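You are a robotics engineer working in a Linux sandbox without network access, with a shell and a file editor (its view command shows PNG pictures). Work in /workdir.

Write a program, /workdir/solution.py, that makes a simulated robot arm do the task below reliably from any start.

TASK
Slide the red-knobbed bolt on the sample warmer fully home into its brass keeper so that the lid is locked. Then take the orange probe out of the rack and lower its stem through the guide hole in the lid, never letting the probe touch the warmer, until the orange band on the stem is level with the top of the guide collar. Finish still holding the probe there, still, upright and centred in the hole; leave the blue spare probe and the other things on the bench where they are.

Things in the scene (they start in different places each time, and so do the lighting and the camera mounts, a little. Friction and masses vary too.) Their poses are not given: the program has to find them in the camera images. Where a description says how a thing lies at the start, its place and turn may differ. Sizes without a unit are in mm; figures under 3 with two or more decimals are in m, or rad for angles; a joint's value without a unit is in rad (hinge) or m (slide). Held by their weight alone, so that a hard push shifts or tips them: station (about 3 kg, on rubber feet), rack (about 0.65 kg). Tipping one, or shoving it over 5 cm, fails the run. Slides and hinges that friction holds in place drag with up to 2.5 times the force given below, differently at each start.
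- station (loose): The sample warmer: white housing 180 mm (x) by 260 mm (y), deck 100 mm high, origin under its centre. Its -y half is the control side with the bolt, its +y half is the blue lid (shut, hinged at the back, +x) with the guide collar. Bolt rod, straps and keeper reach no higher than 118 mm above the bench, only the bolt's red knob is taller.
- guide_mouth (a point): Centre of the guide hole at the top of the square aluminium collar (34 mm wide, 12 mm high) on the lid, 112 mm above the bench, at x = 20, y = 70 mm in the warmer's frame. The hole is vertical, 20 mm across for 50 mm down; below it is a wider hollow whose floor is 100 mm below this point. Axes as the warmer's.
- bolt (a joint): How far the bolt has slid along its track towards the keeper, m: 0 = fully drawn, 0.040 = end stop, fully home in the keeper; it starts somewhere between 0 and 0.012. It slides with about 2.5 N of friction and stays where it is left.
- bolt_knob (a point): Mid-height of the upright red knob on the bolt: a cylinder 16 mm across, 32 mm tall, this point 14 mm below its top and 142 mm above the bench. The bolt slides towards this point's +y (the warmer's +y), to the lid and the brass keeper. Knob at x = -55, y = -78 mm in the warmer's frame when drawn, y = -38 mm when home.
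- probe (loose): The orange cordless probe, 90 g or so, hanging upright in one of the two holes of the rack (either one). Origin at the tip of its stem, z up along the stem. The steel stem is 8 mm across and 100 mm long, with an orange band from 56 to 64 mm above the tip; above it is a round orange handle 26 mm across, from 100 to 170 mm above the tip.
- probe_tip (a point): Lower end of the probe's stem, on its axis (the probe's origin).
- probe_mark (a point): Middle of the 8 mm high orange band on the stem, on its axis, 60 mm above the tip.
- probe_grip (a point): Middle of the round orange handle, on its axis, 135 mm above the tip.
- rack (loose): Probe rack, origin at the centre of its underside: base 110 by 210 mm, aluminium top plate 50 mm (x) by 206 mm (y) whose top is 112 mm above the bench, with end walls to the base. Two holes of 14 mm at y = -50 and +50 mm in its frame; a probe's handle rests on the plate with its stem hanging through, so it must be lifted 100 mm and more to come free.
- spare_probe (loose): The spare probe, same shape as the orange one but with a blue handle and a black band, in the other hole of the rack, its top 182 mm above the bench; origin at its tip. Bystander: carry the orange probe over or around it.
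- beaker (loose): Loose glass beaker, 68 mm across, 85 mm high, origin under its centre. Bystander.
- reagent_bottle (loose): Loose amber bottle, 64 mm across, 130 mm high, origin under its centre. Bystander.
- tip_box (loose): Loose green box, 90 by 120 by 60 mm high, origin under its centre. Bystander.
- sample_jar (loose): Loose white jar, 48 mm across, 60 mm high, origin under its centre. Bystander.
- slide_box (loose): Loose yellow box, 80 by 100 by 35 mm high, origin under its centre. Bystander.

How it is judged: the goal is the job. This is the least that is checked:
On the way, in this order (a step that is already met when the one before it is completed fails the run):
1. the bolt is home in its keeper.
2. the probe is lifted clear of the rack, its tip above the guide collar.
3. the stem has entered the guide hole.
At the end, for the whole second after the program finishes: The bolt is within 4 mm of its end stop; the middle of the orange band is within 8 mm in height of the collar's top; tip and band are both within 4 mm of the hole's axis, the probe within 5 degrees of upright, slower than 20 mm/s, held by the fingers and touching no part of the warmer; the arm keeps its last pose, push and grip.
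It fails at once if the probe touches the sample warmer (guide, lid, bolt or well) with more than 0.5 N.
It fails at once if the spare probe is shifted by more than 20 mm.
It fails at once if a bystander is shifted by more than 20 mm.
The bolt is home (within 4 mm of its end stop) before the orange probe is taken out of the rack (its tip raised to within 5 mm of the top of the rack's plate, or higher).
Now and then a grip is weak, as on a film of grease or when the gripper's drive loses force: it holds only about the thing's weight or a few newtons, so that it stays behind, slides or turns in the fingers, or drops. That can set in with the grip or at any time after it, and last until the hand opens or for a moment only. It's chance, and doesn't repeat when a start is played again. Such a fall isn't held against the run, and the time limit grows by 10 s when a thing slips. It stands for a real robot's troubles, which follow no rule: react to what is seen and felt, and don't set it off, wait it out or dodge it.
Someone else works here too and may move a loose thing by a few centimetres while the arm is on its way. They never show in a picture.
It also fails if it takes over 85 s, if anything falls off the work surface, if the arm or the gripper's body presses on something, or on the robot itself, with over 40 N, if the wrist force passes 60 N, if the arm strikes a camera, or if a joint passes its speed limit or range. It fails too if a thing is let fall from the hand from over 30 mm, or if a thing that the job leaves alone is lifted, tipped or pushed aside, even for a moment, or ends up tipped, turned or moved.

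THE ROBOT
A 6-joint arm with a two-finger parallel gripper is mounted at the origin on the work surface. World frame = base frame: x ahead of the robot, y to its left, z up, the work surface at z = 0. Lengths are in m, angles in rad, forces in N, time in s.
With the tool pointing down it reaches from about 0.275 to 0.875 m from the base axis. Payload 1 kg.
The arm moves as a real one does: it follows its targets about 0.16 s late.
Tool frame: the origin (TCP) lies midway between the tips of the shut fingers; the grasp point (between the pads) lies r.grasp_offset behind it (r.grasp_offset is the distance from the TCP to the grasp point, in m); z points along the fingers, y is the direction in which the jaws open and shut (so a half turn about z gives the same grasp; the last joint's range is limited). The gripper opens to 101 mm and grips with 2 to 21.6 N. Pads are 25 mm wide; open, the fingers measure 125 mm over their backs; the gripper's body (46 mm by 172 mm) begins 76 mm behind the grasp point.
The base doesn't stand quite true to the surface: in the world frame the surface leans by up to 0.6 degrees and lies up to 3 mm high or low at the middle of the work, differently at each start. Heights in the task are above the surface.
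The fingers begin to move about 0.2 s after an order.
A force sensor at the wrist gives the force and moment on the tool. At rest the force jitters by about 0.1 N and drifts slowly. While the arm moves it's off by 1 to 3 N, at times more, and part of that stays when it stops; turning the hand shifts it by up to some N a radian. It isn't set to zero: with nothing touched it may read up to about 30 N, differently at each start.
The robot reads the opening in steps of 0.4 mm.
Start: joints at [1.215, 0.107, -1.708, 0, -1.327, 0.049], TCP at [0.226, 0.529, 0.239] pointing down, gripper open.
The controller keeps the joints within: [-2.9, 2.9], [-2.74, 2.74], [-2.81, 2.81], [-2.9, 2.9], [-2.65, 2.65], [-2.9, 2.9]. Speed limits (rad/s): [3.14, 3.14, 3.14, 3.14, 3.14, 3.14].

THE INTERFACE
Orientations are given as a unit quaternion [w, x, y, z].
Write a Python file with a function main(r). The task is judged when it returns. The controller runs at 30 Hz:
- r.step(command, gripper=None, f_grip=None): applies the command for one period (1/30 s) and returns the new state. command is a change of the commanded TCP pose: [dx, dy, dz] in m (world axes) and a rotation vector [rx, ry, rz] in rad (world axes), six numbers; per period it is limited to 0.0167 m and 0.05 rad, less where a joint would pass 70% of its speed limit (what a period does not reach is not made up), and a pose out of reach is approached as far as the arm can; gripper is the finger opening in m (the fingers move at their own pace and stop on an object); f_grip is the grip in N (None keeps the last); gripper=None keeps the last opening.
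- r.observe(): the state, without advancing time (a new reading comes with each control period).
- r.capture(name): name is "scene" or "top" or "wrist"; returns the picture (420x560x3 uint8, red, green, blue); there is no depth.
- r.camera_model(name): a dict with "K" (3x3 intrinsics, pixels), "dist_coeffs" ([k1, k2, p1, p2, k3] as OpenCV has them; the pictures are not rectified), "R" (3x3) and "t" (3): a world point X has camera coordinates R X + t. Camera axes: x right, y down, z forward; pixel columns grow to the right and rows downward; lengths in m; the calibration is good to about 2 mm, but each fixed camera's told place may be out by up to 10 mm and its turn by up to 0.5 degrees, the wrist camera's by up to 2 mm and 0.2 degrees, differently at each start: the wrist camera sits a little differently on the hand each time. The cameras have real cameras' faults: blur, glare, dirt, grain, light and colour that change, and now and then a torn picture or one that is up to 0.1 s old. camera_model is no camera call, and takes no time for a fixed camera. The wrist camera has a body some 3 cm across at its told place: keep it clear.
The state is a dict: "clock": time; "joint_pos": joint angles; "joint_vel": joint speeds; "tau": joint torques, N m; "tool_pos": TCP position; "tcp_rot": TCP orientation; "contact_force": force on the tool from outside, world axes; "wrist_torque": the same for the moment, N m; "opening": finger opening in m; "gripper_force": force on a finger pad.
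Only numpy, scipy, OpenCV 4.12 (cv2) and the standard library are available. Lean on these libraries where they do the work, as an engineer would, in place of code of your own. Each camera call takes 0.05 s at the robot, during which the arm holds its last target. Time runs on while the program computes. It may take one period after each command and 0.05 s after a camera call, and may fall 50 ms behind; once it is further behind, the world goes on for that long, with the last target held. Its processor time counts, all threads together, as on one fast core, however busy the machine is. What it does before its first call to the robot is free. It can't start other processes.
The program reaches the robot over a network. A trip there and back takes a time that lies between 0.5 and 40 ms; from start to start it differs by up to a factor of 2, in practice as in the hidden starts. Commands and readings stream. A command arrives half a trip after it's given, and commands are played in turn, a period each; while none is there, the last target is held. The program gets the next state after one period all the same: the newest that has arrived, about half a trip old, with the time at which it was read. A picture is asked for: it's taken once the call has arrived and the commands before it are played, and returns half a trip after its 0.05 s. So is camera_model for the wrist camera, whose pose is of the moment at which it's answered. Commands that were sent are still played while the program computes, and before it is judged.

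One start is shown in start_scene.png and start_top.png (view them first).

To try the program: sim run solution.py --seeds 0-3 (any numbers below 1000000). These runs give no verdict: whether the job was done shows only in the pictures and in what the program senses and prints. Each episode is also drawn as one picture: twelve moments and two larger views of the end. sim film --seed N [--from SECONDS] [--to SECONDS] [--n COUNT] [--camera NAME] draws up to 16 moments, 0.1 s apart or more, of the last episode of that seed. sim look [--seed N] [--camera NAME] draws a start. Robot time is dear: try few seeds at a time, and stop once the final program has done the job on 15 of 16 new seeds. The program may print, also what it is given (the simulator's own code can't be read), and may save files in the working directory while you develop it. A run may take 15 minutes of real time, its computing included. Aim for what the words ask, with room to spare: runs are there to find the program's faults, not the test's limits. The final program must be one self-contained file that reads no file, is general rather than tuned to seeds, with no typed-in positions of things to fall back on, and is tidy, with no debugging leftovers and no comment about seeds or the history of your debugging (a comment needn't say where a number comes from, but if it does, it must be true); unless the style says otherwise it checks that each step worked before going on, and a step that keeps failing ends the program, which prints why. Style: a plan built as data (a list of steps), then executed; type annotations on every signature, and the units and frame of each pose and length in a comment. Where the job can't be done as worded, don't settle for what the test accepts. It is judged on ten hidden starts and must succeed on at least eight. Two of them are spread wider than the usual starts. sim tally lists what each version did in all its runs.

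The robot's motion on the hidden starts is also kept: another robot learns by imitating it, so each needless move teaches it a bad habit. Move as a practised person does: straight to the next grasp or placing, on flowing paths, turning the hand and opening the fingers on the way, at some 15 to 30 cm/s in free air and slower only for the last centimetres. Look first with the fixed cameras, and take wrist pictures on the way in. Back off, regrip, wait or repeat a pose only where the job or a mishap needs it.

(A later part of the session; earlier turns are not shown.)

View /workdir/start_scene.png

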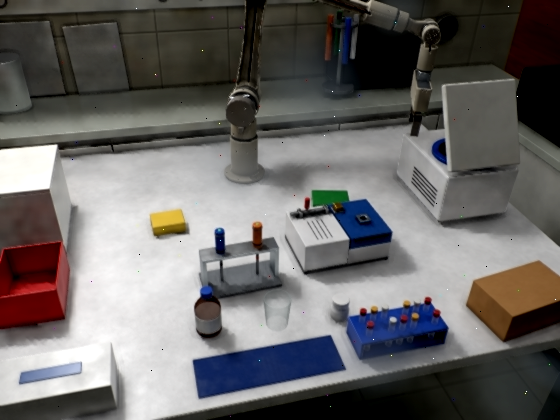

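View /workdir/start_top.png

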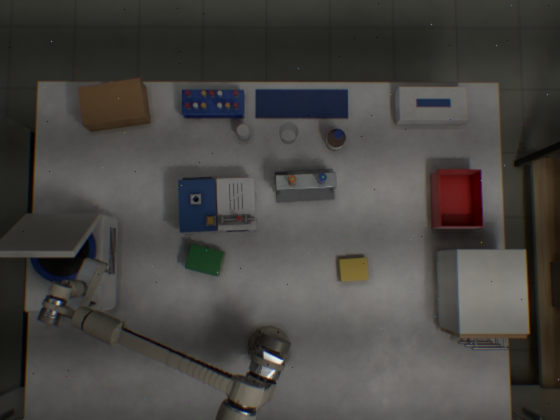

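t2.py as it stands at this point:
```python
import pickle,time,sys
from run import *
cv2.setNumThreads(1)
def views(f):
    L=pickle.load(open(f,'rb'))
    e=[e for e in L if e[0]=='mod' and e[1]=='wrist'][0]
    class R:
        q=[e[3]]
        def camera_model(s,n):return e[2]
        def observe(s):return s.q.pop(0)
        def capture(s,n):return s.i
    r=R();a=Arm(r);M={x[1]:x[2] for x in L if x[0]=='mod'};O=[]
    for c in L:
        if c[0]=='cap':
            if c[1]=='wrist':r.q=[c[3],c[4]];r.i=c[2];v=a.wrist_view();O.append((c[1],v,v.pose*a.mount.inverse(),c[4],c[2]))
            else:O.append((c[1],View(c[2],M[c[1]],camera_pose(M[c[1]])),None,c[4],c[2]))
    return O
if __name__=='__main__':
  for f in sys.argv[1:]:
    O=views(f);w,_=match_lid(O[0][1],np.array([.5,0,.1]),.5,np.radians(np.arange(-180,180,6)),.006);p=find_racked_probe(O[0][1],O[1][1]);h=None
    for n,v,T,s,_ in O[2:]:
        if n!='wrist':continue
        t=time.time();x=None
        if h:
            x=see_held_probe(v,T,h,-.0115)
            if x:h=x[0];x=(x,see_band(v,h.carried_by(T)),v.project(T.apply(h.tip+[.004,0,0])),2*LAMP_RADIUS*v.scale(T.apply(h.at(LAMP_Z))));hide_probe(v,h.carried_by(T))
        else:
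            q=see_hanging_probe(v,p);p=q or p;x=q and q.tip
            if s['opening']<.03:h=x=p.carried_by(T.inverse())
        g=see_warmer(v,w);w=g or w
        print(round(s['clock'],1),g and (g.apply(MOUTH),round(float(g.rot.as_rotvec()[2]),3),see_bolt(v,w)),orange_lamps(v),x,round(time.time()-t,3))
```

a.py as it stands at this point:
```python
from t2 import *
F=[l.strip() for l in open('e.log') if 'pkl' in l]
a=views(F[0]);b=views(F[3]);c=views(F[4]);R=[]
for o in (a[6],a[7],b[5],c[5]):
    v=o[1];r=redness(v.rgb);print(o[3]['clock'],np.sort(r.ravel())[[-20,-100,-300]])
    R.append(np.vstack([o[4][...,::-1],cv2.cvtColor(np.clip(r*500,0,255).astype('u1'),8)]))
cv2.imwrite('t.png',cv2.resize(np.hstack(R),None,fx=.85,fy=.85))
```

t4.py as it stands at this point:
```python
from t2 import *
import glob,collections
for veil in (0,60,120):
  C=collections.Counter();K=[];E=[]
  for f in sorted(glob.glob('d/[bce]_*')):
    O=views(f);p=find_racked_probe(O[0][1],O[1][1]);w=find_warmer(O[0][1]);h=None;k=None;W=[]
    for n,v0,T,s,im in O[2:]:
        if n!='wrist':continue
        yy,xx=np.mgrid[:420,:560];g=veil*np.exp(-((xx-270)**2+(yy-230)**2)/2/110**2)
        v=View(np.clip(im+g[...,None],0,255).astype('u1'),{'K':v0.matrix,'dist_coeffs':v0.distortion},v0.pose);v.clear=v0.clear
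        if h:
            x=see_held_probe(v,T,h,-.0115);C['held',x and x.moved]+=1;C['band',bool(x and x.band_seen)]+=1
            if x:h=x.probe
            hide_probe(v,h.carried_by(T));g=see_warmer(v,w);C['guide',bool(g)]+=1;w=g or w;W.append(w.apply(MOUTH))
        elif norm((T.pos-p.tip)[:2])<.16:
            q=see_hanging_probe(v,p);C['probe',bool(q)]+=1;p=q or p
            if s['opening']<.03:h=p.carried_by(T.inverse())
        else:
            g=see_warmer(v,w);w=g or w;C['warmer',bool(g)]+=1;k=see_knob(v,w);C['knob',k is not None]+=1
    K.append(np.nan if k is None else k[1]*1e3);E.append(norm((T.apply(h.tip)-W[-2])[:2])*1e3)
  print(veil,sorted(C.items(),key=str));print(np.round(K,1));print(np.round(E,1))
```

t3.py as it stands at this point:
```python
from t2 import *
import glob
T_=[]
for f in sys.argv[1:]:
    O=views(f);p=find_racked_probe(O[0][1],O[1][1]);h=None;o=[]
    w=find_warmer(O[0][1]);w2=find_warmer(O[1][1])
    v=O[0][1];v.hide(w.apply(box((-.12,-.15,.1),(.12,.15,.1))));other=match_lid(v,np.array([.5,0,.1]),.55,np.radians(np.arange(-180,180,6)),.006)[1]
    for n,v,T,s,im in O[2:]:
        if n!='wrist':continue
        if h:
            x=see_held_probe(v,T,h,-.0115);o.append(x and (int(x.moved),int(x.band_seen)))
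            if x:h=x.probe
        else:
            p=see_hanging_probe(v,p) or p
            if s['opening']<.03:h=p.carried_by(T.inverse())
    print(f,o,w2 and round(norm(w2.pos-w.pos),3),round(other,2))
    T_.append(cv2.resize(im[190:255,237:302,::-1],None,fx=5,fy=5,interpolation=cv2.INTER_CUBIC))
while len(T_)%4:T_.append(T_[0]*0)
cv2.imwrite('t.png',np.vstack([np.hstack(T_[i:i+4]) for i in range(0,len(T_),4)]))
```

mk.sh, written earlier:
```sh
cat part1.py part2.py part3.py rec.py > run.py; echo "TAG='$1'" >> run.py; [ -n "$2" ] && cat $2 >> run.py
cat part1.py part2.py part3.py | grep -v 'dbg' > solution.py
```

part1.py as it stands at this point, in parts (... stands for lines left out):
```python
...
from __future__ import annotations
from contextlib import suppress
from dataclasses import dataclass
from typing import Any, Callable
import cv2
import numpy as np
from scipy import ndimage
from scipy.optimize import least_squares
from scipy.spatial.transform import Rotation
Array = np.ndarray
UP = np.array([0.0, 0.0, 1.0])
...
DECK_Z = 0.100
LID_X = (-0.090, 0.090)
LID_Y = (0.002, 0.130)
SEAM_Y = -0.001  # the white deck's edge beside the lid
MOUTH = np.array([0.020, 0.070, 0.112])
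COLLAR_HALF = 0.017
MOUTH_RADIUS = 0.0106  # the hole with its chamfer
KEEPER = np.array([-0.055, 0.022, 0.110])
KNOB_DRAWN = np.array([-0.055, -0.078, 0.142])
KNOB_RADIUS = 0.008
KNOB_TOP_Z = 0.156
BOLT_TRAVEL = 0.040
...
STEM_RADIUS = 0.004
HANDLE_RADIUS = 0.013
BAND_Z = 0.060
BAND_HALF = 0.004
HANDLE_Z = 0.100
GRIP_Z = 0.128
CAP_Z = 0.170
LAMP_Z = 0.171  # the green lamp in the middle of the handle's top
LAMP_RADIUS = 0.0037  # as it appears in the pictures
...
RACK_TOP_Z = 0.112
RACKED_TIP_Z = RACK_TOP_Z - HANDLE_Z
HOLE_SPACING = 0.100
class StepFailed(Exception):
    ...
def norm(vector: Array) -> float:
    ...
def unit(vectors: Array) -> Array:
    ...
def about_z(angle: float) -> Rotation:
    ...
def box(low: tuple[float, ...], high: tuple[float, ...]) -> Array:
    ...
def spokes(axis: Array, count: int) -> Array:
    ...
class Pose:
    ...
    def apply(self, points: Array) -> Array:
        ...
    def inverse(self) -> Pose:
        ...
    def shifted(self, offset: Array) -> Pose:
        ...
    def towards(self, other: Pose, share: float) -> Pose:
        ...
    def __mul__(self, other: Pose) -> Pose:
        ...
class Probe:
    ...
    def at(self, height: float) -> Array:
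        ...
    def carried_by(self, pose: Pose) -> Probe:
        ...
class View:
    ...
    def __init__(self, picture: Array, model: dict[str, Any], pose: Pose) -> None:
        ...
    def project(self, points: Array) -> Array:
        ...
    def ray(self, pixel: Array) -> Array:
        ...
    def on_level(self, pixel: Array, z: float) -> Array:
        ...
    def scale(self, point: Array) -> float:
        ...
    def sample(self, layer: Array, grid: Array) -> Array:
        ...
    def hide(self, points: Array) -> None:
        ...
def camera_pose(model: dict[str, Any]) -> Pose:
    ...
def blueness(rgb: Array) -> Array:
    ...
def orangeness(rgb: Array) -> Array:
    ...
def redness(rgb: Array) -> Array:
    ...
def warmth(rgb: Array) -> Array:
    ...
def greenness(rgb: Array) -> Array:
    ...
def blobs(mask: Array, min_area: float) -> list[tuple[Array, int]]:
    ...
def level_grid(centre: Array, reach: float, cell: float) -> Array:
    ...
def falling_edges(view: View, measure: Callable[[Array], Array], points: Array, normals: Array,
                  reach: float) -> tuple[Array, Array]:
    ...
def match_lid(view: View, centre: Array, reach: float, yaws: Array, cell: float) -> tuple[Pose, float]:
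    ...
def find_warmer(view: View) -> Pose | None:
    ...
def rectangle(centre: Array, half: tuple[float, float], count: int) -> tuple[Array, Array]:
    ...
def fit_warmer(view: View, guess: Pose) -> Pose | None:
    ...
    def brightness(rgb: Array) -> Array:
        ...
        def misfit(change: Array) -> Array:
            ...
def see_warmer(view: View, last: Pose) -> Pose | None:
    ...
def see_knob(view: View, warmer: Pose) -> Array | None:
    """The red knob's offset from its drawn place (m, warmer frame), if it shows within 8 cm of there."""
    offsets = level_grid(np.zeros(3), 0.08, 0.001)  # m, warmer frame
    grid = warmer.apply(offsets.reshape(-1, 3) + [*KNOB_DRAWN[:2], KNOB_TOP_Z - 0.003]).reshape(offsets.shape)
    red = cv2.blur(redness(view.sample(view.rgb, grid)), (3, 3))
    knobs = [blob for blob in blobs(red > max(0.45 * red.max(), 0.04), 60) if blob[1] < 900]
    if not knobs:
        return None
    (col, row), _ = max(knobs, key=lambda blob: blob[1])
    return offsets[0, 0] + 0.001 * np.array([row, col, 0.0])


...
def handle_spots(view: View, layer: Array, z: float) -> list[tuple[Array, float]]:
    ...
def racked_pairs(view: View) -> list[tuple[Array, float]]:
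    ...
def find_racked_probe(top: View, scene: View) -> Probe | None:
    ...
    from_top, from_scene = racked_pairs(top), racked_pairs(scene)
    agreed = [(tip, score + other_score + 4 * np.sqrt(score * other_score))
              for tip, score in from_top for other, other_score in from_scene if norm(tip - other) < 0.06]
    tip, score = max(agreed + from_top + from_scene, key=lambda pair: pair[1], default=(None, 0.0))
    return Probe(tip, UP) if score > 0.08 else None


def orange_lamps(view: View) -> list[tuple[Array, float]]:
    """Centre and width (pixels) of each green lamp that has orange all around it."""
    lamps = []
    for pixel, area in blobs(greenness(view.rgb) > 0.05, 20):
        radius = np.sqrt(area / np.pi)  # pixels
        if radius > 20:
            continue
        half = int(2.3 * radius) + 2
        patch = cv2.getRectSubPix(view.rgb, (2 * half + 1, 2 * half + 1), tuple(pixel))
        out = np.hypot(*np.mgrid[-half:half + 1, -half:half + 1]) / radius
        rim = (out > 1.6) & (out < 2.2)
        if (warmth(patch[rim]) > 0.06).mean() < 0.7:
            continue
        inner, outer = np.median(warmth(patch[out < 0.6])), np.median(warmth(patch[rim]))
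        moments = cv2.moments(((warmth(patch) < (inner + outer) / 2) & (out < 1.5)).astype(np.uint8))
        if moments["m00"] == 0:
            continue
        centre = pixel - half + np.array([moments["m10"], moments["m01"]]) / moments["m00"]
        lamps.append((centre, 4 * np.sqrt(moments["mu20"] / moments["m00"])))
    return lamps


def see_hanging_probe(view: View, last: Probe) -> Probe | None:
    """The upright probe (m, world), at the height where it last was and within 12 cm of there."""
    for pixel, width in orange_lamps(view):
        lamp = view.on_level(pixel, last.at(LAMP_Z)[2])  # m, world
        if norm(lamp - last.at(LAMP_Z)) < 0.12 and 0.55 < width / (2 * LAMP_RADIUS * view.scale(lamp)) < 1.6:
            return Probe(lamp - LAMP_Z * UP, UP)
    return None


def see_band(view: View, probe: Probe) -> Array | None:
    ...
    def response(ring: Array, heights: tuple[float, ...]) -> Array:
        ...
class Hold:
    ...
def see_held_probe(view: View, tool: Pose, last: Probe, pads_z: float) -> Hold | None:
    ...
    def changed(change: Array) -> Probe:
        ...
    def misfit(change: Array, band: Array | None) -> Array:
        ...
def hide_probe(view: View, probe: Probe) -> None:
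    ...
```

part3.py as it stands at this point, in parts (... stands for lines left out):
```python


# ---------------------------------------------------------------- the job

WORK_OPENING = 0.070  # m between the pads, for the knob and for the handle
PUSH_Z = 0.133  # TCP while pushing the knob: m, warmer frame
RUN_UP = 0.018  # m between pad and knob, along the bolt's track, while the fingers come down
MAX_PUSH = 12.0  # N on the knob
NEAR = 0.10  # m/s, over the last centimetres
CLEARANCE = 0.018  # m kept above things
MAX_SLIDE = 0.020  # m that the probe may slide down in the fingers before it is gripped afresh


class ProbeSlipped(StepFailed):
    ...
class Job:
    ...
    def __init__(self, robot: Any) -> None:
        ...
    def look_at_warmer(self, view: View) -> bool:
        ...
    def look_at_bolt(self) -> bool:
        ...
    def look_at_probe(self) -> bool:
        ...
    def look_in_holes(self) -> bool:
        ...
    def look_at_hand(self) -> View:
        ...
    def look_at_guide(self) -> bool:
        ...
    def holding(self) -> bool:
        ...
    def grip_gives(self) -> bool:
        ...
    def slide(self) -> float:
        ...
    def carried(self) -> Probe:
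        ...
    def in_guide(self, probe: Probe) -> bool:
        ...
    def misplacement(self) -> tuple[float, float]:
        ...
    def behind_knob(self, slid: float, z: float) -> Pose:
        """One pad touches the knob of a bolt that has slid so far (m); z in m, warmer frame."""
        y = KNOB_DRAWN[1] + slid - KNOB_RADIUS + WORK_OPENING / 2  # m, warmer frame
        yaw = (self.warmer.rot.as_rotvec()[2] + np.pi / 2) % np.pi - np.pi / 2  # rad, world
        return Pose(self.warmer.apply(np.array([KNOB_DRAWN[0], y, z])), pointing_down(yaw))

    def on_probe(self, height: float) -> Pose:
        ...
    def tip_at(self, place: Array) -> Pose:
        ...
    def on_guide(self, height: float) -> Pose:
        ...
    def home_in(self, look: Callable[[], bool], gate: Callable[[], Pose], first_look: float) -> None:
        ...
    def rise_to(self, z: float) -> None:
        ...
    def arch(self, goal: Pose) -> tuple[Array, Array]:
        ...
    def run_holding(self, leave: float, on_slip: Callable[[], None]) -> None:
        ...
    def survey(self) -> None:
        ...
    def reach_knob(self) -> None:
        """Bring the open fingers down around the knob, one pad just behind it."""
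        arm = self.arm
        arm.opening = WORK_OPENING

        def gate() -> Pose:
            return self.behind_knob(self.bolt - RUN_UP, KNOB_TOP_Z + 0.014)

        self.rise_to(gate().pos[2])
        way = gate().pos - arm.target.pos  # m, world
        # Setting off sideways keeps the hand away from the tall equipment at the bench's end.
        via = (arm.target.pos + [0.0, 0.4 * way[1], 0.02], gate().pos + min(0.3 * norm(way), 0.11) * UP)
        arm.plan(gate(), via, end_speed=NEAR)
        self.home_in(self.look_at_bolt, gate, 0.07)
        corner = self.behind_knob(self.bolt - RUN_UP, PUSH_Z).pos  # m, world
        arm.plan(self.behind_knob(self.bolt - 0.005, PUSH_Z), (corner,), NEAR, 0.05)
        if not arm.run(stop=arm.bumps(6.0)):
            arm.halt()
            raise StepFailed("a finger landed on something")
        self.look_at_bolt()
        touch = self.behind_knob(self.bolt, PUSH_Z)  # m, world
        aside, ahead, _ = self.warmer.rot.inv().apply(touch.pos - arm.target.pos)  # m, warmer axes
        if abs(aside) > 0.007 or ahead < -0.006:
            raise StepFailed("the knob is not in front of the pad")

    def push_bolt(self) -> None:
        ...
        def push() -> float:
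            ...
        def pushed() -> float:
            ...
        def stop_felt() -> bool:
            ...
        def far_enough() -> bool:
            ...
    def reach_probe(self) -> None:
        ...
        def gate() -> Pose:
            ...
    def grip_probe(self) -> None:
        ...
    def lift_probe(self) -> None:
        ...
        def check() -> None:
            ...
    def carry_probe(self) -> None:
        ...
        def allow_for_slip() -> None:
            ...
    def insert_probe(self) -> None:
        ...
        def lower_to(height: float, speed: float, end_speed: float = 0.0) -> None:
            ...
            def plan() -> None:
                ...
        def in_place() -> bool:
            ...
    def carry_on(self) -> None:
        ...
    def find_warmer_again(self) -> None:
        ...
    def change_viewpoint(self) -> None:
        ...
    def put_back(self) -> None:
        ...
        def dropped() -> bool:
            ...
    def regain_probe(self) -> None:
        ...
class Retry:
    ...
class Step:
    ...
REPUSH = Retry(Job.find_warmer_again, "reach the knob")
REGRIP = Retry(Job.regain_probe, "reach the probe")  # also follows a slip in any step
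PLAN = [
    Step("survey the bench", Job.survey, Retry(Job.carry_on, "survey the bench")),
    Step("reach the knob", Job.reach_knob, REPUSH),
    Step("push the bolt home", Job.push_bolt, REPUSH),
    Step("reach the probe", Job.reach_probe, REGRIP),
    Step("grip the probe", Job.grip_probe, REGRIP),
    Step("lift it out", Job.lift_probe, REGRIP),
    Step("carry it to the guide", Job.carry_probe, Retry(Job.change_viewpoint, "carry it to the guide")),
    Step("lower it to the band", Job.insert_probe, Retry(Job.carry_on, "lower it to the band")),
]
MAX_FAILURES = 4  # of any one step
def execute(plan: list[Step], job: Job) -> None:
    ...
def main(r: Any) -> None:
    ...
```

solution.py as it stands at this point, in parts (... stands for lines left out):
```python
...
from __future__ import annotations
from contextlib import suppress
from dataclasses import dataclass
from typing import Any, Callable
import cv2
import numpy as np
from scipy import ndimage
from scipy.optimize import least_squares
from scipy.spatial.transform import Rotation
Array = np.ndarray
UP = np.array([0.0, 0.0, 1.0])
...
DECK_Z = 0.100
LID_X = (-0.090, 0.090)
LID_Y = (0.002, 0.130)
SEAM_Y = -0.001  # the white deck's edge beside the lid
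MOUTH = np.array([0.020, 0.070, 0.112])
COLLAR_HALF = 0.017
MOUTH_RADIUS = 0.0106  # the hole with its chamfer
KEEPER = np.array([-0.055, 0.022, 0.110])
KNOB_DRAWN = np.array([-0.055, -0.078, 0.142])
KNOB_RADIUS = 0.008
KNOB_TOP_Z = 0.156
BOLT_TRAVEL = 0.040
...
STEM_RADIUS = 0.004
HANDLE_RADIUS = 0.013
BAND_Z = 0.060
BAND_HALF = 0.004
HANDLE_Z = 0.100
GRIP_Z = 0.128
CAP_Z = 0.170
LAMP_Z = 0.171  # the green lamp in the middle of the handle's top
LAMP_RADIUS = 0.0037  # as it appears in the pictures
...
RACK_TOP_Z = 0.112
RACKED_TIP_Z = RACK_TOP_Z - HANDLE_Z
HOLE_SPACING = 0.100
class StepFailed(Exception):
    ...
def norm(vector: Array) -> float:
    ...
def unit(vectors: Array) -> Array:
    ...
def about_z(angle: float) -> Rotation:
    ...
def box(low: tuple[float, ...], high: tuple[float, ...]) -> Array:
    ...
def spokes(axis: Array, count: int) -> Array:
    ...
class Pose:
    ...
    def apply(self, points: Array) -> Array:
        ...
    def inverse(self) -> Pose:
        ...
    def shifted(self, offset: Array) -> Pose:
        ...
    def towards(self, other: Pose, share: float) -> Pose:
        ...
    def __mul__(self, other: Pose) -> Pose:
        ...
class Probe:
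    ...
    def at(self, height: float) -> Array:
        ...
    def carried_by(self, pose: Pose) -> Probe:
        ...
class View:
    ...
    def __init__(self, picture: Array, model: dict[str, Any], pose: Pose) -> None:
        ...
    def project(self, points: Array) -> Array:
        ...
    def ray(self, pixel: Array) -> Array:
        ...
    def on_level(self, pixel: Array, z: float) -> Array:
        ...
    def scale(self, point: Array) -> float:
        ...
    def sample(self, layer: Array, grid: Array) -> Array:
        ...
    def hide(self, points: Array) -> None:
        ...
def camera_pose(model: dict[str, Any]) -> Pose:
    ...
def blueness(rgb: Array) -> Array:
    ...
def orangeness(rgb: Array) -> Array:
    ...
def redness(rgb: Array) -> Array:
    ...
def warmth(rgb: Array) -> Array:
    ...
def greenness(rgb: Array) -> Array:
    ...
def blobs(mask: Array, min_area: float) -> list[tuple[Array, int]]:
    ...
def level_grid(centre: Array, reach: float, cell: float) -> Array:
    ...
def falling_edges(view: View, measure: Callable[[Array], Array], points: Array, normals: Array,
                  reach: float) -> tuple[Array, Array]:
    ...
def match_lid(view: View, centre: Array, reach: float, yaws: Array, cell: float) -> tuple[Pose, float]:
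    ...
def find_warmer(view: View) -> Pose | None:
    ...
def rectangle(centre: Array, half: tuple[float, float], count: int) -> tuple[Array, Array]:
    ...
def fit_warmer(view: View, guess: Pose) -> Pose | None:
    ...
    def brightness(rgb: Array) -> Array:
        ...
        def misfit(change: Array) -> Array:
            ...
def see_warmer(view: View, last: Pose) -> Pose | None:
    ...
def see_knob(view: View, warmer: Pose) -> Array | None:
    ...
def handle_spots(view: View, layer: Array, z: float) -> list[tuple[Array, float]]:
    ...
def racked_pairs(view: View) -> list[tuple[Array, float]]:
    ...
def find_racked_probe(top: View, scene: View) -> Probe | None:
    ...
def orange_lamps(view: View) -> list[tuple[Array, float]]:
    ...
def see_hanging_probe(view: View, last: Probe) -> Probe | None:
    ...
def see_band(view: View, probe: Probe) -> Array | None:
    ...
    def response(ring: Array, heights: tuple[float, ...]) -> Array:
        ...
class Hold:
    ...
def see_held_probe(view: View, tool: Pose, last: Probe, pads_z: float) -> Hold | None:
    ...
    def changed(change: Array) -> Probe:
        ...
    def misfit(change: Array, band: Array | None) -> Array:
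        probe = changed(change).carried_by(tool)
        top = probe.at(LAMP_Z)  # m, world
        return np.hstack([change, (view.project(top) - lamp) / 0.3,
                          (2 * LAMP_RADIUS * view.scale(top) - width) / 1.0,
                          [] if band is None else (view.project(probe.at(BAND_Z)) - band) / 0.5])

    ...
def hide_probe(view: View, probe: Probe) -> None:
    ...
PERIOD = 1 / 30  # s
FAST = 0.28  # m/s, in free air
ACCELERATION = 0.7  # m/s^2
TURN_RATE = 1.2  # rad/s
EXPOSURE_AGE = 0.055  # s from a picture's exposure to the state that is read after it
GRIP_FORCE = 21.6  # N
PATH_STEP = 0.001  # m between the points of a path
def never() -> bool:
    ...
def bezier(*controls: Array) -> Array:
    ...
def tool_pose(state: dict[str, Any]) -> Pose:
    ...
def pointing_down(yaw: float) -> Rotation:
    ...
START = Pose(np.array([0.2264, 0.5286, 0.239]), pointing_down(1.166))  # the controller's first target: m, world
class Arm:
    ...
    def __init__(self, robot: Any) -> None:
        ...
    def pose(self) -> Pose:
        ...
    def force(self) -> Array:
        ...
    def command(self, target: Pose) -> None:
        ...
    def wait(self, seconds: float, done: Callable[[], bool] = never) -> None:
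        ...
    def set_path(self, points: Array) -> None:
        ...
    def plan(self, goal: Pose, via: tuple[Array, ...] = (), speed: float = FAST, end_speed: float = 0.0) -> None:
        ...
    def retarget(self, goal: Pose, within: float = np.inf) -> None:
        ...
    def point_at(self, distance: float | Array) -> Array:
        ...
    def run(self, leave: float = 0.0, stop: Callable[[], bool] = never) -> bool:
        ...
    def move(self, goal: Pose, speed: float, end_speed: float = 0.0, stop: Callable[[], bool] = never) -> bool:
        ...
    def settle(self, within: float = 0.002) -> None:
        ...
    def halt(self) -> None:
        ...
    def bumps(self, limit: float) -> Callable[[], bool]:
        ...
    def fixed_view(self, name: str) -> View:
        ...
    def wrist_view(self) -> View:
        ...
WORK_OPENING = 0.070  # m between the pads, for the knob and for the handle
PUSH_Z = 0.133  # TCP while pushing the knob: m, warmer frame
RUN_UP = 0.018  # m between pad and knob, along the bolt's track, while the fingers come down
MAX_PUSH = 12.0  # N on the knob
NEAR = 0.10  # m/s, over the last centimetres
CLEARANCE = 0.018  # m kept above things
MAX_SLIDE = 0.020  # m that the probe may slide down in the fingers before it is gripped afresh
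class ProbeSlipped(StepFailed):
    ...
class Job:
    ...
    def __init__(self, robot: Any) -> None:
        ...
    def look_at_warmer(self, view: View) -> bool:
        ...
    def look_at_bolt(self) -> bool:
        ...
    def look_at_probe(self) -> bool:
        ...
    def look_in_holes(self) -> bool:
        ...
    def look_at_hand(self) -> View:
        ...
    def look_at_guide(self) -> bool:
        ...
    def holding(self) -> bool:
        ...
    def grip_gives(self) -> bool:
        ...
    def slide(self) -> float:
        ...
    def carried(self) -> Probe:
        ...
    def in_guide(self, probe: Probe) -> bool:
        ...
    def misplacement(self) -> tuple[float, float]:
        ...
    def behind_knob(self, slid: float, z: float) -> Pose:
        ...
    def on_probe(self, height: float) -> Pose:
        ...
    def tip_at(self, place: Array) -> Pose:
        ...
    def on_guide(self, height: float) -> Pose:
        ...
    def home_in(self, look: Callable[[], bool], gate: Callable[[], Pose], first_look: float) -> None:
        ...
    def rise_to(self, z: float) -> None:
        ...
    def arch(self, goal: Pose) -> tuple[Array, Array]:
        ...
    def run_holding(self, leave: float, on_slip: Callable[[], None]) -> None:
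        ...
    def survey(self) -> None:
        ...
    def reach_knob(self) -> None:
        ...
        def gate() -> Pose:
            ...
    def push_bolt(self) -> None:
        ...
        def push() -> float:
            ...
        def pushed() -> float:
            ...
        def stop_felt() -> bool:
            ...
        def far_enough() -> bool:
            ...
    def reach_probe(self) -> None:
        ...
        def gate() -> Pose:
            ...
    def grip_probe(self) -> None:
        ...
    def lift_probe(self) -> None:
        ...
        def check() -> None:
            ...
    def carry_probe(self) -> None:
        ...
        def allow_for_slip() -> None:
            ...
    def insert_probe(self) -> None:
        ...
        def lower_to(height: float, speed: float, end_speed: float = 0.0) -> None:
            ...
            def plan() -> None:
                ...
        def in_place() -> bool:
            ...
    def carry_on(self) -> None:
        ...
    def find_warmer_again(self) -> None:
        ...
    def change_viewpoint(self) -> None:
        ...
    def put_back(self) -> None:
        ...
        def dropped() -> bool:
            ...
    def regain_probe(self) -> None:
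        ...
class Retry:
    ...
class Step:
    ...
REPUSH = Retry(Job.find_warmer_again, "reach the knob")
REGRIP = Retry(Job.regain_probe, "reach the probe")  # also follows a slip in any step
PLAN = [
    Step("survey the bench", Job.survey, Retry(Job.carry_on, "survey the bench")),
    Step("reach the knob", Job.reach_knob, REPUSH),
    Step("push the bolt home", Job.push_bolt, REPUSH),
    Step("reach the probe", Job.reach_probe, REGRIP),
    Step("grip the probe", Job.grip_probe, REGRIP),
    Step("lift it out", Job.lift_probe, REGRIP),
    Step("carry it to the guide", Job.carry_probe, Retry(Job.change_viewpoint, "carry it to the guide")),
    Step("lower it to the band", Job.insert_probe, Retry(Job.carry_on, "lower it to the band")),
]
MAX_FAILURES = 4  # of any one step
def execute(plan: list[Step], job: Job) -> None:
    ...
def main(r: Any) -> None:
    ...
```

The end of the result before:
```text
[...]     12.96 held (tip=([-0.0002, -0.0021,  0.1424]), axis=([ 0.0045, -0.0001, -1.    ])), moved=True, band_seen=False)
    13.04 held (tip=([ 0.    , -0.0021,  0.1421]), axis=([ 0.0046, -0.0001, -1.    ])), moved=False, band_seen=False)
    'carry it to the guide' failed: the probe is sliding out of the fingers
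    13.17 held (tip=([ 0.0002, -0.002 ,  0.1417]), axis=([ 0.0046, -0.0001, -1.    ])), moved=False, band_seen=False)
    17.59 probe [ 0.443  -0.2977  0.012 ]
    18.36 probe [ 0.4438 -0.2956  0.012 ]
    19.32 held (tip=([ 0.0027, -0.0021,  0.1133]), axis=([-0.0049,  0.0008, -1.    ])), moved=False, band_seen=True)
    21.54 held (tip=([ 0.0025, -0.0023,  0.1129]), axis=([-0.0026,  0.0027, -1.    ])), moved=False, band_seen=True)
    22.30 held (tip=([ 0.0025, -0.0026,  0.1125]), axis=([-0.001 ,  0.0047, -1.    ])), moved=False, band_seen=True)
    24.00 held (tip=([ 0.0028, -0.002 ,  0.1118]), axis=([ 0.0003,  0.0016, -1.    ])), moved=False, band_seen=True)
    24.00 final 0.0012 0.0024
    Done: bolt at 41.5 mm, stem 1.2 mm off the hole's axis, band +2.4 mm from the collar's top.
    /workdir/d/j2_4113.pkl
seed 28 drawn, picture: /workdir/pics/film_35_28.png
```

```bash
cd /workdir; sim run solution.py --seeds 1000-1007 | grep -v printed
```

```text
seed 1000: ran (15.45 s, 0.05 s of it while the program computed)
  peaks (forces smoothed over 0.04 s; joint_speed as a share of its limit): {'wrist_N': 7.18, 'joint_speed': 0.26}; upsets: ['station was moved 30 mm at 1.7 s']
    Done: bolt at 40.9 mm, stem 0.7 mm off the hole's axis, band -1.7 mm from the collar's top.
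seed 1001: ran (17.46 s, 0.06 s of it while the program computed)
  peaks (forces smoothed over 0.04 s; joint_speed as a share of its limit): {'wrist_N': 7.03, 'joint_speed': 0.2}; upsets: ['station was moved 31 mm at 2.7 s']
    'reach the knob' failed: the knob is not in front of the pad
    Done: bolt at 41.5 mm, stem 0.9 mm off the hole's axis, band +0.6 mm from the collar's top.
seed 1002: ran (15.5 s, 0.05 s of it while the program computed)
  peaks (forces smoothed over 0.04 s; joint_speed as a share of its limit): {'wrist_N': 6.93, 'joint_speed': 0.21}
    Done: bolt at 40.1 mm, stem 1.3 mm off the hole's axis, band +0.4 mm from the collar's top.
seed 1003: ran (15.78 s, 0.06 s of it while the program computed)
  peaks (forces smoothed over 0.04 s; joint_speed as a share of its limit): {'wrist_N': 8.78, 'joint_speed': 0.23}; upsets: ['station was moved 34 mm at 2.2 s']
    Done: bolt at 40.4 mm, stem 1.2 mm off the hole's axis, band -1.4 mm from the collar's top.
seed 1004: ran (15.12 s)
  peaks (forces smoothed over 0.04 s; joint_speed as a share of its limit): {'wrist_N': 10.02, 'joint_speed': 0.24}; upsets: ['station was moved 32 mm at 2.2 s']
    Done: bolt at 40.7 mm, stem 1.3 mm off the hole's axis, band -0.1 mm from the collar's top.
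seed 1005: ran (14.93 s, 0.05 s of it while the program computed)
  peaks (forces smoothed over 0.04 s; joint_speed as a share of its limit): {'wrist_N': 8.5, 'joint_speed': 0.22}
    Done: bolt at 40.2 mm, stem 1.3 mm off the hole's axis, band -0.7 mm from the collar's top.
seed 1006: ran (28.02 s, 0.05 s of it while the program computed)
  peaks (forces smoothed over 0.04 s; joint_speed as a share of its limit): {'wrist_N': 11.98, 'joint_speed': 0.27}; upsets: ['station was moved 27 mm at 2.3 s']
    'carry it to the guide' failed: the probe does not sit true in the fingers
    Done: bolt at 39.1 mm, stem 1.4 mm off the hole's axis, band -0.1 mm from the collar's top.
seed 1007: ran (15.17 s, 0.05 s of it while the program computed)
  peaks (forces smoothed over 0.04 s; joint_speed as a share of its limit): {'wrist_N': 6.1, 'joint_speed': 0.28}; upsets: ['station was moved 19 mm at 1.7 s']
    Done: bolt at 41.2 mm, stem 0.9 mm off the hole's axis, band +0.2 mm from the collar's top.
seed 1000 drawn, picture: /workdir/pics/film_43_1000.png
seed 1001 drawn, picture: /workdir/pics/film_43_1001.png
seed 1002 drawn, picture: /workdir/pics/film_43_1002.png
seed 1003 drawn, picture: /workdir/pics/film_43_1003.png
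seed 1004 drawn, picture: /workdir/pics/film_43_1004.png
seed 1005 drawn, picture: /workdir/pics/film_43_1005.png
seed 1006 drawn, picture: /workdir/pics/film_43_1006.png
seed 1007 drawn, picture: /workdir/pics/film_43_1007.png
8 run
```

```bash
cd /workdir; f=$(sim film --seed 1006 --from 10 --to 21 --n 12 --camera wrist | grep -o '/workdir.*png'); cp $f t.png; sh mk.sh g; sim run run.py --seeds 1006 | sed 's/array//g;s/Hold(probe=Probe//' | grep -E "seed|peaks|held|fail|Done|pkl"
```

View /workdir/t.png

```text
seed 1006: ran (15.36 s, 0.1 s of it while the program computed)
  peaks (forces smoothed over 0.04 s; joint_speed as a share of its limit): {'wrist_N': 7.87, 'joint_speed': 0.27}; upsets: ['station was moved 27 mm at 2.4 s']
    9.59 held (tip=([-0.0003, -0.0027,  0.1169]), axis=([ 0.001 ,  0.0061, -1.    ])), moved=False, band_seen=True)
    11.64 held (tip=([-0.0001, -0.0032,  0.1165]), axis=([ 0.0017,  0.0092, -1.    ])), moved=False, band_seen=True)
    12.36 held (tip=([-0.0004, -0.0031,  0.1157]), axis=([ 0.0068,  0.0091, -0.9999])), moved=False, band_seen=True)
    14.04 held None
    Done: bolt at 39.1 mm, stem 1.4 mm off the hole's axis, band +0.3 mm from the collar's top.
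    /workdir/d/g_5184.pkl
seed 1006 drawn, picture: /workdir/pics/film_44_1006.png
```

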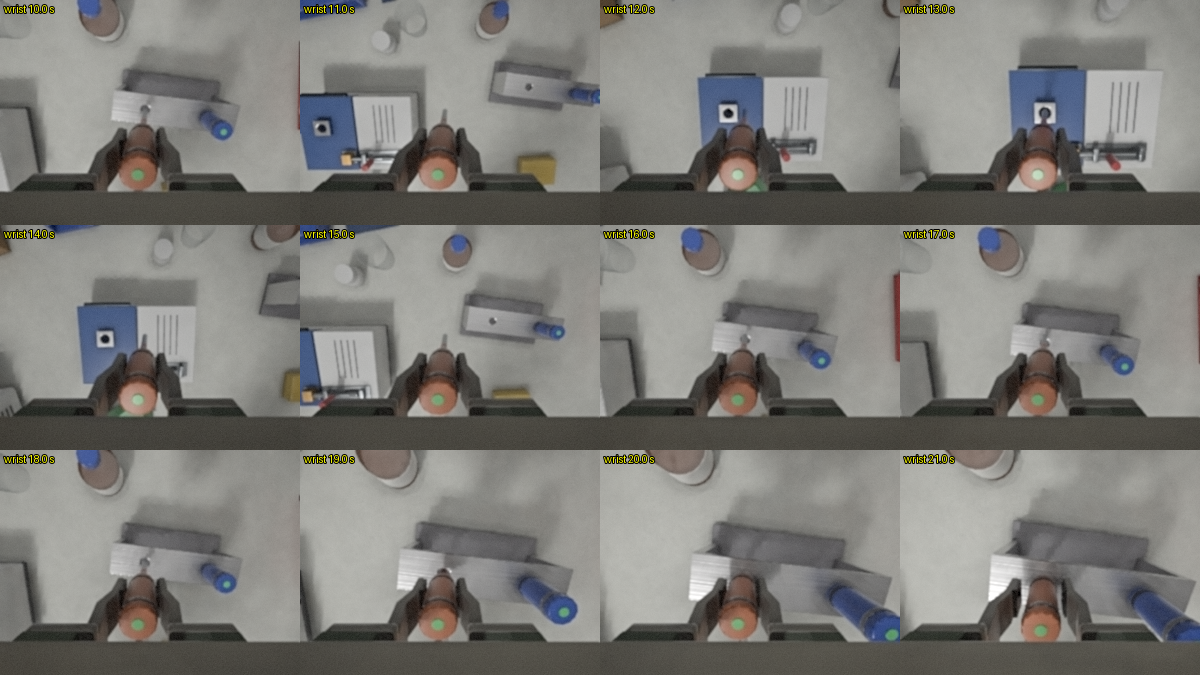

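```bash
cd /workdir; cat > a.py <<'E'
from t2 import *
a=views('d/g_5184.pkl');R=[]
for o in a[-4:]:
    v=o[1];print(orange_lamps(v),v.rgb[326,257],v.rgb[326,280],v.rgb[350,257],v.rgb[303,257])
    z=lambda i:cv2.resize(i[200:370,207:307],None,fx=3,fy=3)
    R.append(np.vstack([z(o[4][...,::-1]),z(cv2.cvtColor(np.clip(128+warmth(v.rgb)*800,0,255).astype('u1'),8))]))
cv2.imwrite('t.png',np.hstack(R))
E
python3 a.py
```

View /workdir/t.png

```text
[(array([256.5219, 332.6649]), np.float64(23.37340885776031))] [102.7724 176.379  116.0517] [160.9455  96.6597  71.4961] [162.8846 100.6456  78.7494] [143.4936  86.6947  66.3152]
[(array([256.3712, 332.4786]), np.float64(24.23272960216987))] [163.9926 224.1018 174.1091] [192.1333 126.493  104.6727] [208.6296 157.3693 145.0909] [177.5778 116.5329  97.4182]
[(array([256.5138, 332.4898]), np.float64(25.644073439659646))] [205.7778 247.0388 216.509 ] [203.8365 145.4341 128.4551] [220.3375 173.3256 161.6048] [164.0398 112.562   96.3413]
[] [241.1447 254.1905 255.3165] [232.3935 170.4572 151.9495] [240.1724 192.3873 179.8586] [164.3285 114.6349 100.266 ]
```

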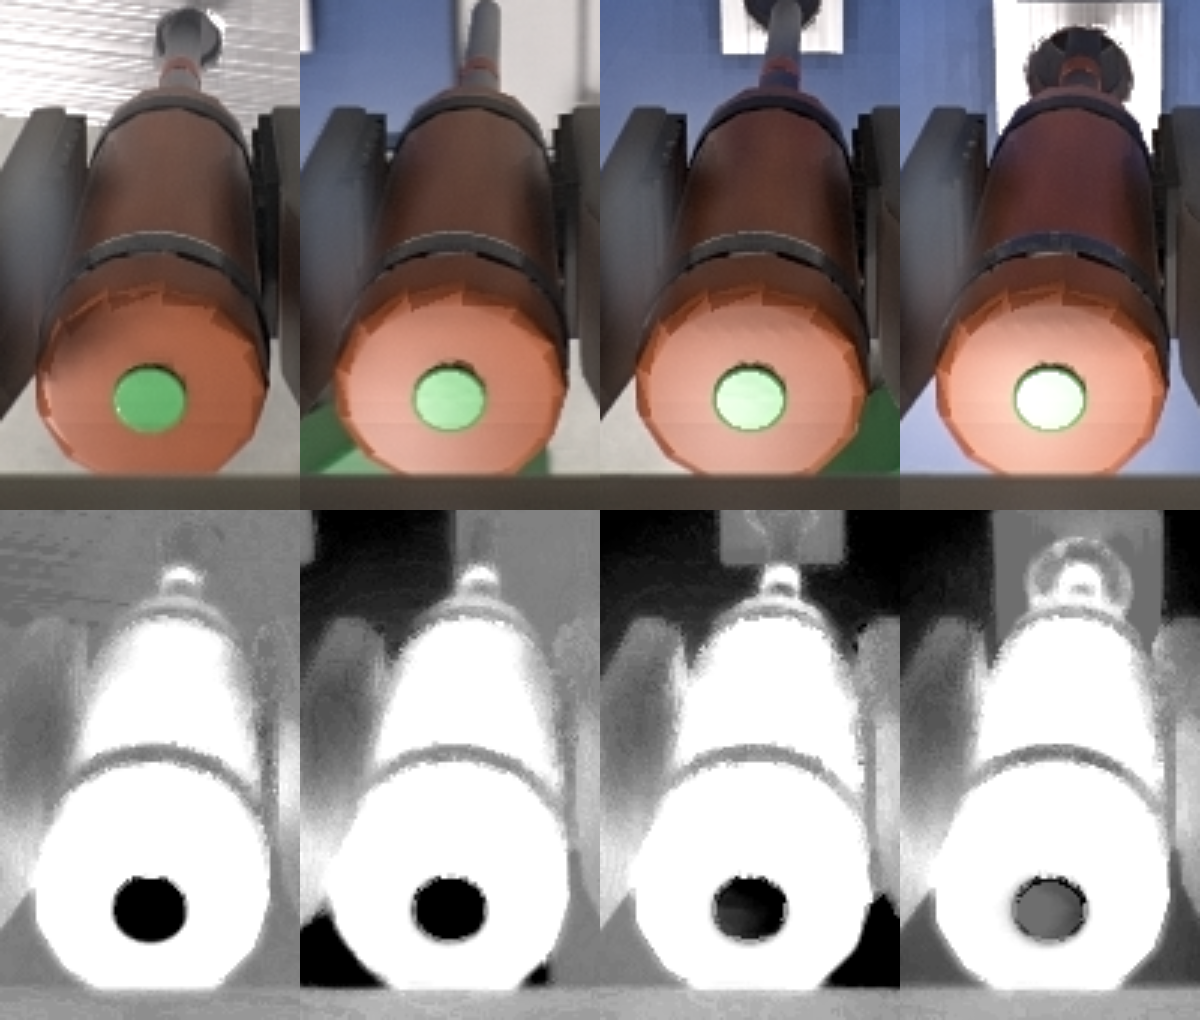

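```bash
cd /workdir; python3 - <<'E'
s=open('part1.py').read()
i=s.index("def orange_lamps");j=s.index("def see_hanging_probe")
s=s[:i]+'''def orange_lamps(view: View) -> list[tuple[Array, float]]:
    """Centre and width (pixels) of each round lamp, green or whitened by glare, with orange all around it."""
    warm = warmth(view.rgb)
    orange = (cv2.blur(warm, (5, 5)) > 0.08).astype(np.uint8)
    enclosed = cv2.morphologyEx(orange, cv2.MORPH_CLOSE, np.ones((35, 35), np.uint8)) > 0
    lit = (greenness(view.rgb) > 0.05) | ((view.rgb[..., 1] > 220) & (warm < 0.03))
    lamps = []
    for pixel, area in blobs(lit & enclosed, 20):
        radius = np.sqrt(area / np.pi)  # pixels
        half = int(2.3 * radius) + 2  # pixels
        patch = cv2.getRectSubPix(warm, (2 * half + 1, 2 * half + 1), tuple(pixel))
        out = np.hypot(*np.mgrid[-half:half + 1, -half:half + 1]) / radius
        rim = patch[(out > 1.6) & (out < 2.2)]
        disc = (patch < (np.median(patch[out < 0.6]) + np.median(rim)) / 2) & (out < 1.5)
        if radius > 20 or (rim > 0.06).mean() < 0.8 or disc.sum() < 20:
            continue
        points = np.argwhere(disc)[:, ::-1]
        short, long = 2 * np.sqrt(np.abs(np.linalg.eigvalsh(np.cov(points.T))))  # half axes, pixels
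        if short > 0.6 * long and len(points) > 0.93 * np.pi * short * long:
            lamps.append((pixel - half + points.mean(axis=0), 4 * points[:, 0].std()))
    return lamps


'''+s[j:]
open('part1.py','w').write(s)
E
sh mk.sh h; python3 a.py | cut -c1-80; python3 t4.py | cut -c1-330; python3 - <<'E'
from t2 import *
import glob
T=[];n=0
for f in glob.glob('d/[bcegij]*_*'):
    for o in views(f):
        if o[0]=='wrist':t=time.time();l=orange_lamps(o[1]);T.append(time.time()-t);n+=len(l)>1
print(len(T),np.percentile(T,[50,100]),n)
E
```

```text
[(array([256.5219, 332.6649]), np.float64(23.373408857760293))] [102.7724 176.37
[(array([256.3759, 332.5032]), np.float64(24.259393357830806))] [163.9926 224.10
[(array([256.4701, 332.4291]), np.float64(25.77823863941762))] [205.7778 247.038
[(array([256.2384, 332.7993]), np.float64(26.82253858231916))] [241.1447 254.190
0 [(('band', False), 7), (('band', True), 84), (('guide', False), 22), (('guide', True), 69), (('held', False), 89), (('held', True), 2), (('knob', True), 102), (('probe', False), 3), (('probe', True), 86), (('warmer', False), 10), (('warmer', True), 92)]
[38.4 40.9 40.3 40.7 40.2 40.8 42.5 41.8 38.8 41.1 39.6 40.9 40.8 41.5 40.1 42.4 40.2 39.5 41.5 40.2 41.4 40. ]
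[0.5 0.8 0.7 1.2 1.1 0.7 0.8 1.  0.4 0.6 1.  0.8 0.3 0.6 1.1 0.4 0.8 0.8 0.4 1.9 0.4 0.8]
60 [(('band', False), 7), (('band', True), 84), (('guide', False), 22), (('guide', True), 69), (('held', False), 89), (('held', True), 2), (('knob', False), 2), (('knob', True), 100), (('probe', False), 3), (('probe', True), 86), (('warmer', False), 11), (('warmer', True), 91)]
[38.5 40.8 40.3 40.7 40.2 40.8 42.5 41.6 38.7 41.3 39.4 40.7 40.7 41.4 40.1 42.2 40.2 39.5 41.3 40.2 41.4 39.8]
[0.6 0.9 0.5 0.7 1.2 0.6 0.8 0.8 0.6 0.4 1.4 0.9 0.4 0.6 0.9 0.3 0.9 0.7 0.5 2.1 0.5 0.7]
120 [(('band', False), 22), (('band', True), 69), (('guide', False), 24), (('guide', True), 67), (('held', False), 87), (('held', None), 2), (('held', True), 2), (('knob', False), 2), (('knob', True), 100), (('probe', False), 6), (('probe', True), 83), (('warmer', False), 12), (('warmer', True), 90)]
[38.4 40.5 39.8 40.5 40.  40.2 41.8 41.1 38.2 40.9 39.3 39.4 40.5 41.1 40.1 42.1 40.2 39.4 40.4 39.1 40.6 37.3]
[0.8 0.7 0.5 0.7 1.2 0.5 0.7 0.8 0.6 0.6 1.3 0.7 0.4 0.4 0.7 0.3 0.8 0.8 0.7 5.1 0.7 1. ]
418 [0.0019 0.0038] 0
```

```bash
cd /workdir; sed -i 's|- width) / 1.0|- width) / 2.5|' part1.py; sh mk.sh h; python3 t3.py d/c_5463.pkl d/c_5514.pkl d/g_*; md5sum solution.py; sim run solution.py --seeds 2000-2007 | grep -v printed
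```

```text
d/c_5463.pkl [(0, 1), (0, 1), (1, 1), (0, 1), (0, 1)] 0.019 0.52
d/c_5514.pkl [(0, 1), (1, 1), (0, 1), (0, 1)] 0.031 0.52
d/g_5184.pkl [(0, 1), (0, 1), (0, 1), (0, 1)] 0.025 0.53
7fdcfcc44ff0df121406ee942f7038b1  solution.py
seed 2000: ran (15.87 s, 0.06 s of it while the program computed)
  peaks (forces smoothed over 0.04 s; joint_speed as a share of its limit): {'wrist_N': 6.35, 'joint_speed': 0.19}; upsets: ['station was moved 18 mm at 1.9 s']
    Done: bolt at 40.0 mm, stem 1.4 mm off the hole's axis, band -1.5 mm from the collar's top.
seed 2001: ran (15.15 s, 0.06 s of it while the program computed)
  peaks (forces smoothed over 0.04 s; joint_speed as a share of its limit): {'wrist_N': 7.73, 'joint_speed': 0.18}
    Done: bolt at 40.2 mm, stem 1.4 mm off the hole's axis, band +0.0 mm from the collar's top.
seed 2002: ran (15.37 s, 0.1 s of it while the program computed)
  peaks (forces smoothed over 0.04 s; joint_speed as a share of its limit): {'wrist_N': 7.27, 'joint_speed': 0.28}
    Done: bolt at 40.2 mm, stem 1.2 mm off the hole's axis, band +0.3 mm from the collar's top.
seed 2003: ran (16.57 s)
  peaks (forces smoothed over 0.04 s; joint_speed as a share of its limit): {'wrist_N': 8.19, 'joint_speed': 0.18}
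    Done: bolt at 40.5 mm, stem 1.5 mm off the hole's axis, band +0.2 mm from the collar's top.
seed 2004: ran (19.13 s, 0.05 s of it while the program computed)
  peaks (forces smoothed over 0.04 s; joint_speed as a share of its limit): {'wrist_N': 10.61, 'joint_speed': 0.23}; upsets: ['station was moved 35 mm at 2.0 s']
    'lift it out' failed: the grip is weak
    Done: bolt at 39.6 mm, stem 0.6 mm off the hole's axis, band +2.7 mm from the collar's top.
seed 2005: ran (17.6 s, 0.06 s of it while the program computed)
  peaks (forces smoothed over 0.04 s; joint_speed as a share of its limit): {'wrist_N': 33.4, 'joint_speed': 0.22}; upsets: ['station was moved 27 mm at 2.6 s']
    'reach the knob' failed: a finger landed on something
    Done: bolt at 41.7 mm, stem 1.2 mm off the hole's axis, band -0.9 mm from the collar's top.
seed 2006: ran (15.48 s)
  peaks (forces smoothed over 0.04 s; joint_speed as a share of its limit): {'wrist_N': 9.25, 'joint_speed': 0.21}; upsets: ['station was moved 24 mm at 2.3 s']
    Done: bolt at 41.0 mm, stem 1.0 mm off the hole's axis, band -1.3 mm from the collar's top.
seed 2007: ran (15.75 s, 0.05 s of it while the program computed)
  peaks (forces smoothed over 0.04 s; joint_speed as a share of its limit): {'wrist_N': 9.46, 'joint_speed': 0.23}; upsets: ['station was moved 34 mm at 2.3 s']
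    Done: bolt at 40.7 mm, stem 0.6 mm off the hole's axis, band +0.1 mm from the collar's top.
seed 2000 drawn, picture: /workdir/pics/film_52_2000.png
seed 2001 drawn, picture: /workdir/pics/film_52_2001.png
seed 2002 drawn, picture: /workdir/pics/film_52_2002.png
seed 2003 drawn, picture: /workdir/pics/film_52_2003.png
seed 2004 drawn, picture: /workdir/pics/film_52_2004.png
seed 2005 drawn, picture: /workdir/pics/film_52_2005.png
seed 2006 drawn, picture: /workdir/pics/film_52_2006.png
seed 2007 drawn, picture: /workdir/pics/film_52_2007.png
8 run
```

```bash
cd /workdir; python3 - <<'E'
def rep(s,a,b):
    assert a in s,a
    return s.replace(a,b)
s=open('part3.py').read()
s=rep(s,"WORK_OPENING = 0.070  # m between the pads, for the knob and for the handle\n","KNOB_OPENING = 0.098  # m; wide, so that the fingers clear a knob that is moved at the last moment\nHANDLE_OPENING = 0.070  # m\n")
s=rep(s,"RUN_UP = 0.018  # m between pad and knob, along the bolt's track, while the fingers come down","RUN_UP = KNOB_OPENING / 2 - KNOB_RADIUS  # m between each pad and the knob while the fingers come down")
s=rep(s,"KNOB_RADIUS + WORK_OPENING / 2","KNOB_RADIUS + KNOB_OPENING / 2")
s=rep(s,'just behind it."""\n        arm = self.arm\n        arm.opening = WORK_OPENING','just behind it."""\n        arm = self.arm\n        arm.opening = KNOB_OPENING')
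s=s.replace("WORK_OPENING","HANDLE_OPENING")
s=rep(s,"self.bolt - 0.005, PUSH_Z), (corner,), NEAR, 0.05","self.bolt - 0.008, PUSH_Z), (corner,), NEAR, 0.06")
open('part3.py','w').write(s)
E
sed -i 's/KNOB_TOP_Z - 0.003/KNOB_TOP_Z - 0.007/' part1.py; sh mk.sh k; python3 t4.py | sed -n 2p; sim run run.py --seeds 2005,9,18 | sed 's/array//g' | grep -E "^seed|peaks|bolt|push|fail|None"
```

```text
[37.8 40.3 39.6 40.1 39.7 40.  42.  41.  38.  40.6 38.9 40.1 40.  40.9 39.5 41.6 39.6 39.3 40.8 39.6 40.7 39.5]
seed 2005: ran (17.19 s, 0.16 s of it while the program computed)
  peaks (forces smoothed over 0.04 s; joint_speed as a share of its limit): {'wrist_N': 7.9, 'joint_speed': 0.2}; upsets: ['station was moved 27 mm at 2.6 s']
    2.19 warmer None
    2.19 bolt [-0.006   0.0092  0.    ]
    2.56 bolt [-0.0012  0.011   0.    ]
    3.38 bolt [-0.0003  0.0121  0.    ]
    'reach the knob' failed: the knob is not in front of the pad
    4.21 bolt [-0.0012  0.0261  0.    ]
    5.10 bolt [0.0023 0.0268 0.    ]
    6.03 push 4.555 5.5992 0.0409
    6.33 bolt [0.0019 0.0405 0.    ]
    7.98 probe None
    Done: bolt at 40.5 mm, stem 0.2 mm off the hole's axis, band +0.6 mm from the collar's top.
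seed 9: ran (16.58 s, 0.16 s of it while the program computed)
  peaks (forces smoothed over 0.04 s; joint_speed as a share of its limit): {'wrist_N': 8.1, 'joint_speed': 0.2}; upsets: ['station was moved 22 mm at 3.4 s']
    2.76 bolt [-0.0012  0.0066  0.    ]
    3.12 bolt [-0.001   0.0077  0.    ]
    3.92 bolt [-0.0007  0.0084  0.    ]
    'reach the knob' failed: the knob is not in front of the pad
    4.69 bolt [-0.0017  0.0075  0.    ]
    5.56 bolt [-0.0022  0.0077  0.    ]
    6.49 push 3.7816 5.1198 0.0389
    6.78 bolt [-0.0026  0.0374  0.    ]
    7.88 probe None
    Done: bolt at 37.4 mm, stem 0.7 mm off the hole's axis, band -0.3 mm from the collar's top.
seed 18: ran (16.14 s, 0.19 s of it while the program computed)
  peaks (forces smoothed over 0.04 s; joint_speed as a share of its limit): {'wrist_N': 7.25, 'joint_speed': 0.28}; upsets: ['station was moved 35 mm at 2.4 s']
    2.08 bolt [-0.0017  0.0066  0.    ]
    2.42 bolt [-0.0033  0.0075  0.    ]
    3.23 warmer None
    3.23 bolt [0.023  0.0311 0.    ]
    'reach the knob' failed: the knob is not in front of the pad
    3.92 bolt [-0.0017  0.0076  0.    ]
    4.77 bolt [-0.0018  0.0073  0.    ]
    5.70 push 4.5141 5.7141 0.0387
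    5.98 bolt [-0.0047  0.0399  0.    ]
    Done: bolt at 39.9 mm, stem 0.6 mm off the hole's axis, band +2.4 mm from the collar's top.
seed 9 drawn, picture: /workdir/pics/film_55_9.png
seed 18 drawn, picture: /workdir/pics/film_55_18.png
seed 2005 drawn, picture: /workdir/pics/film_55_2005.png
```

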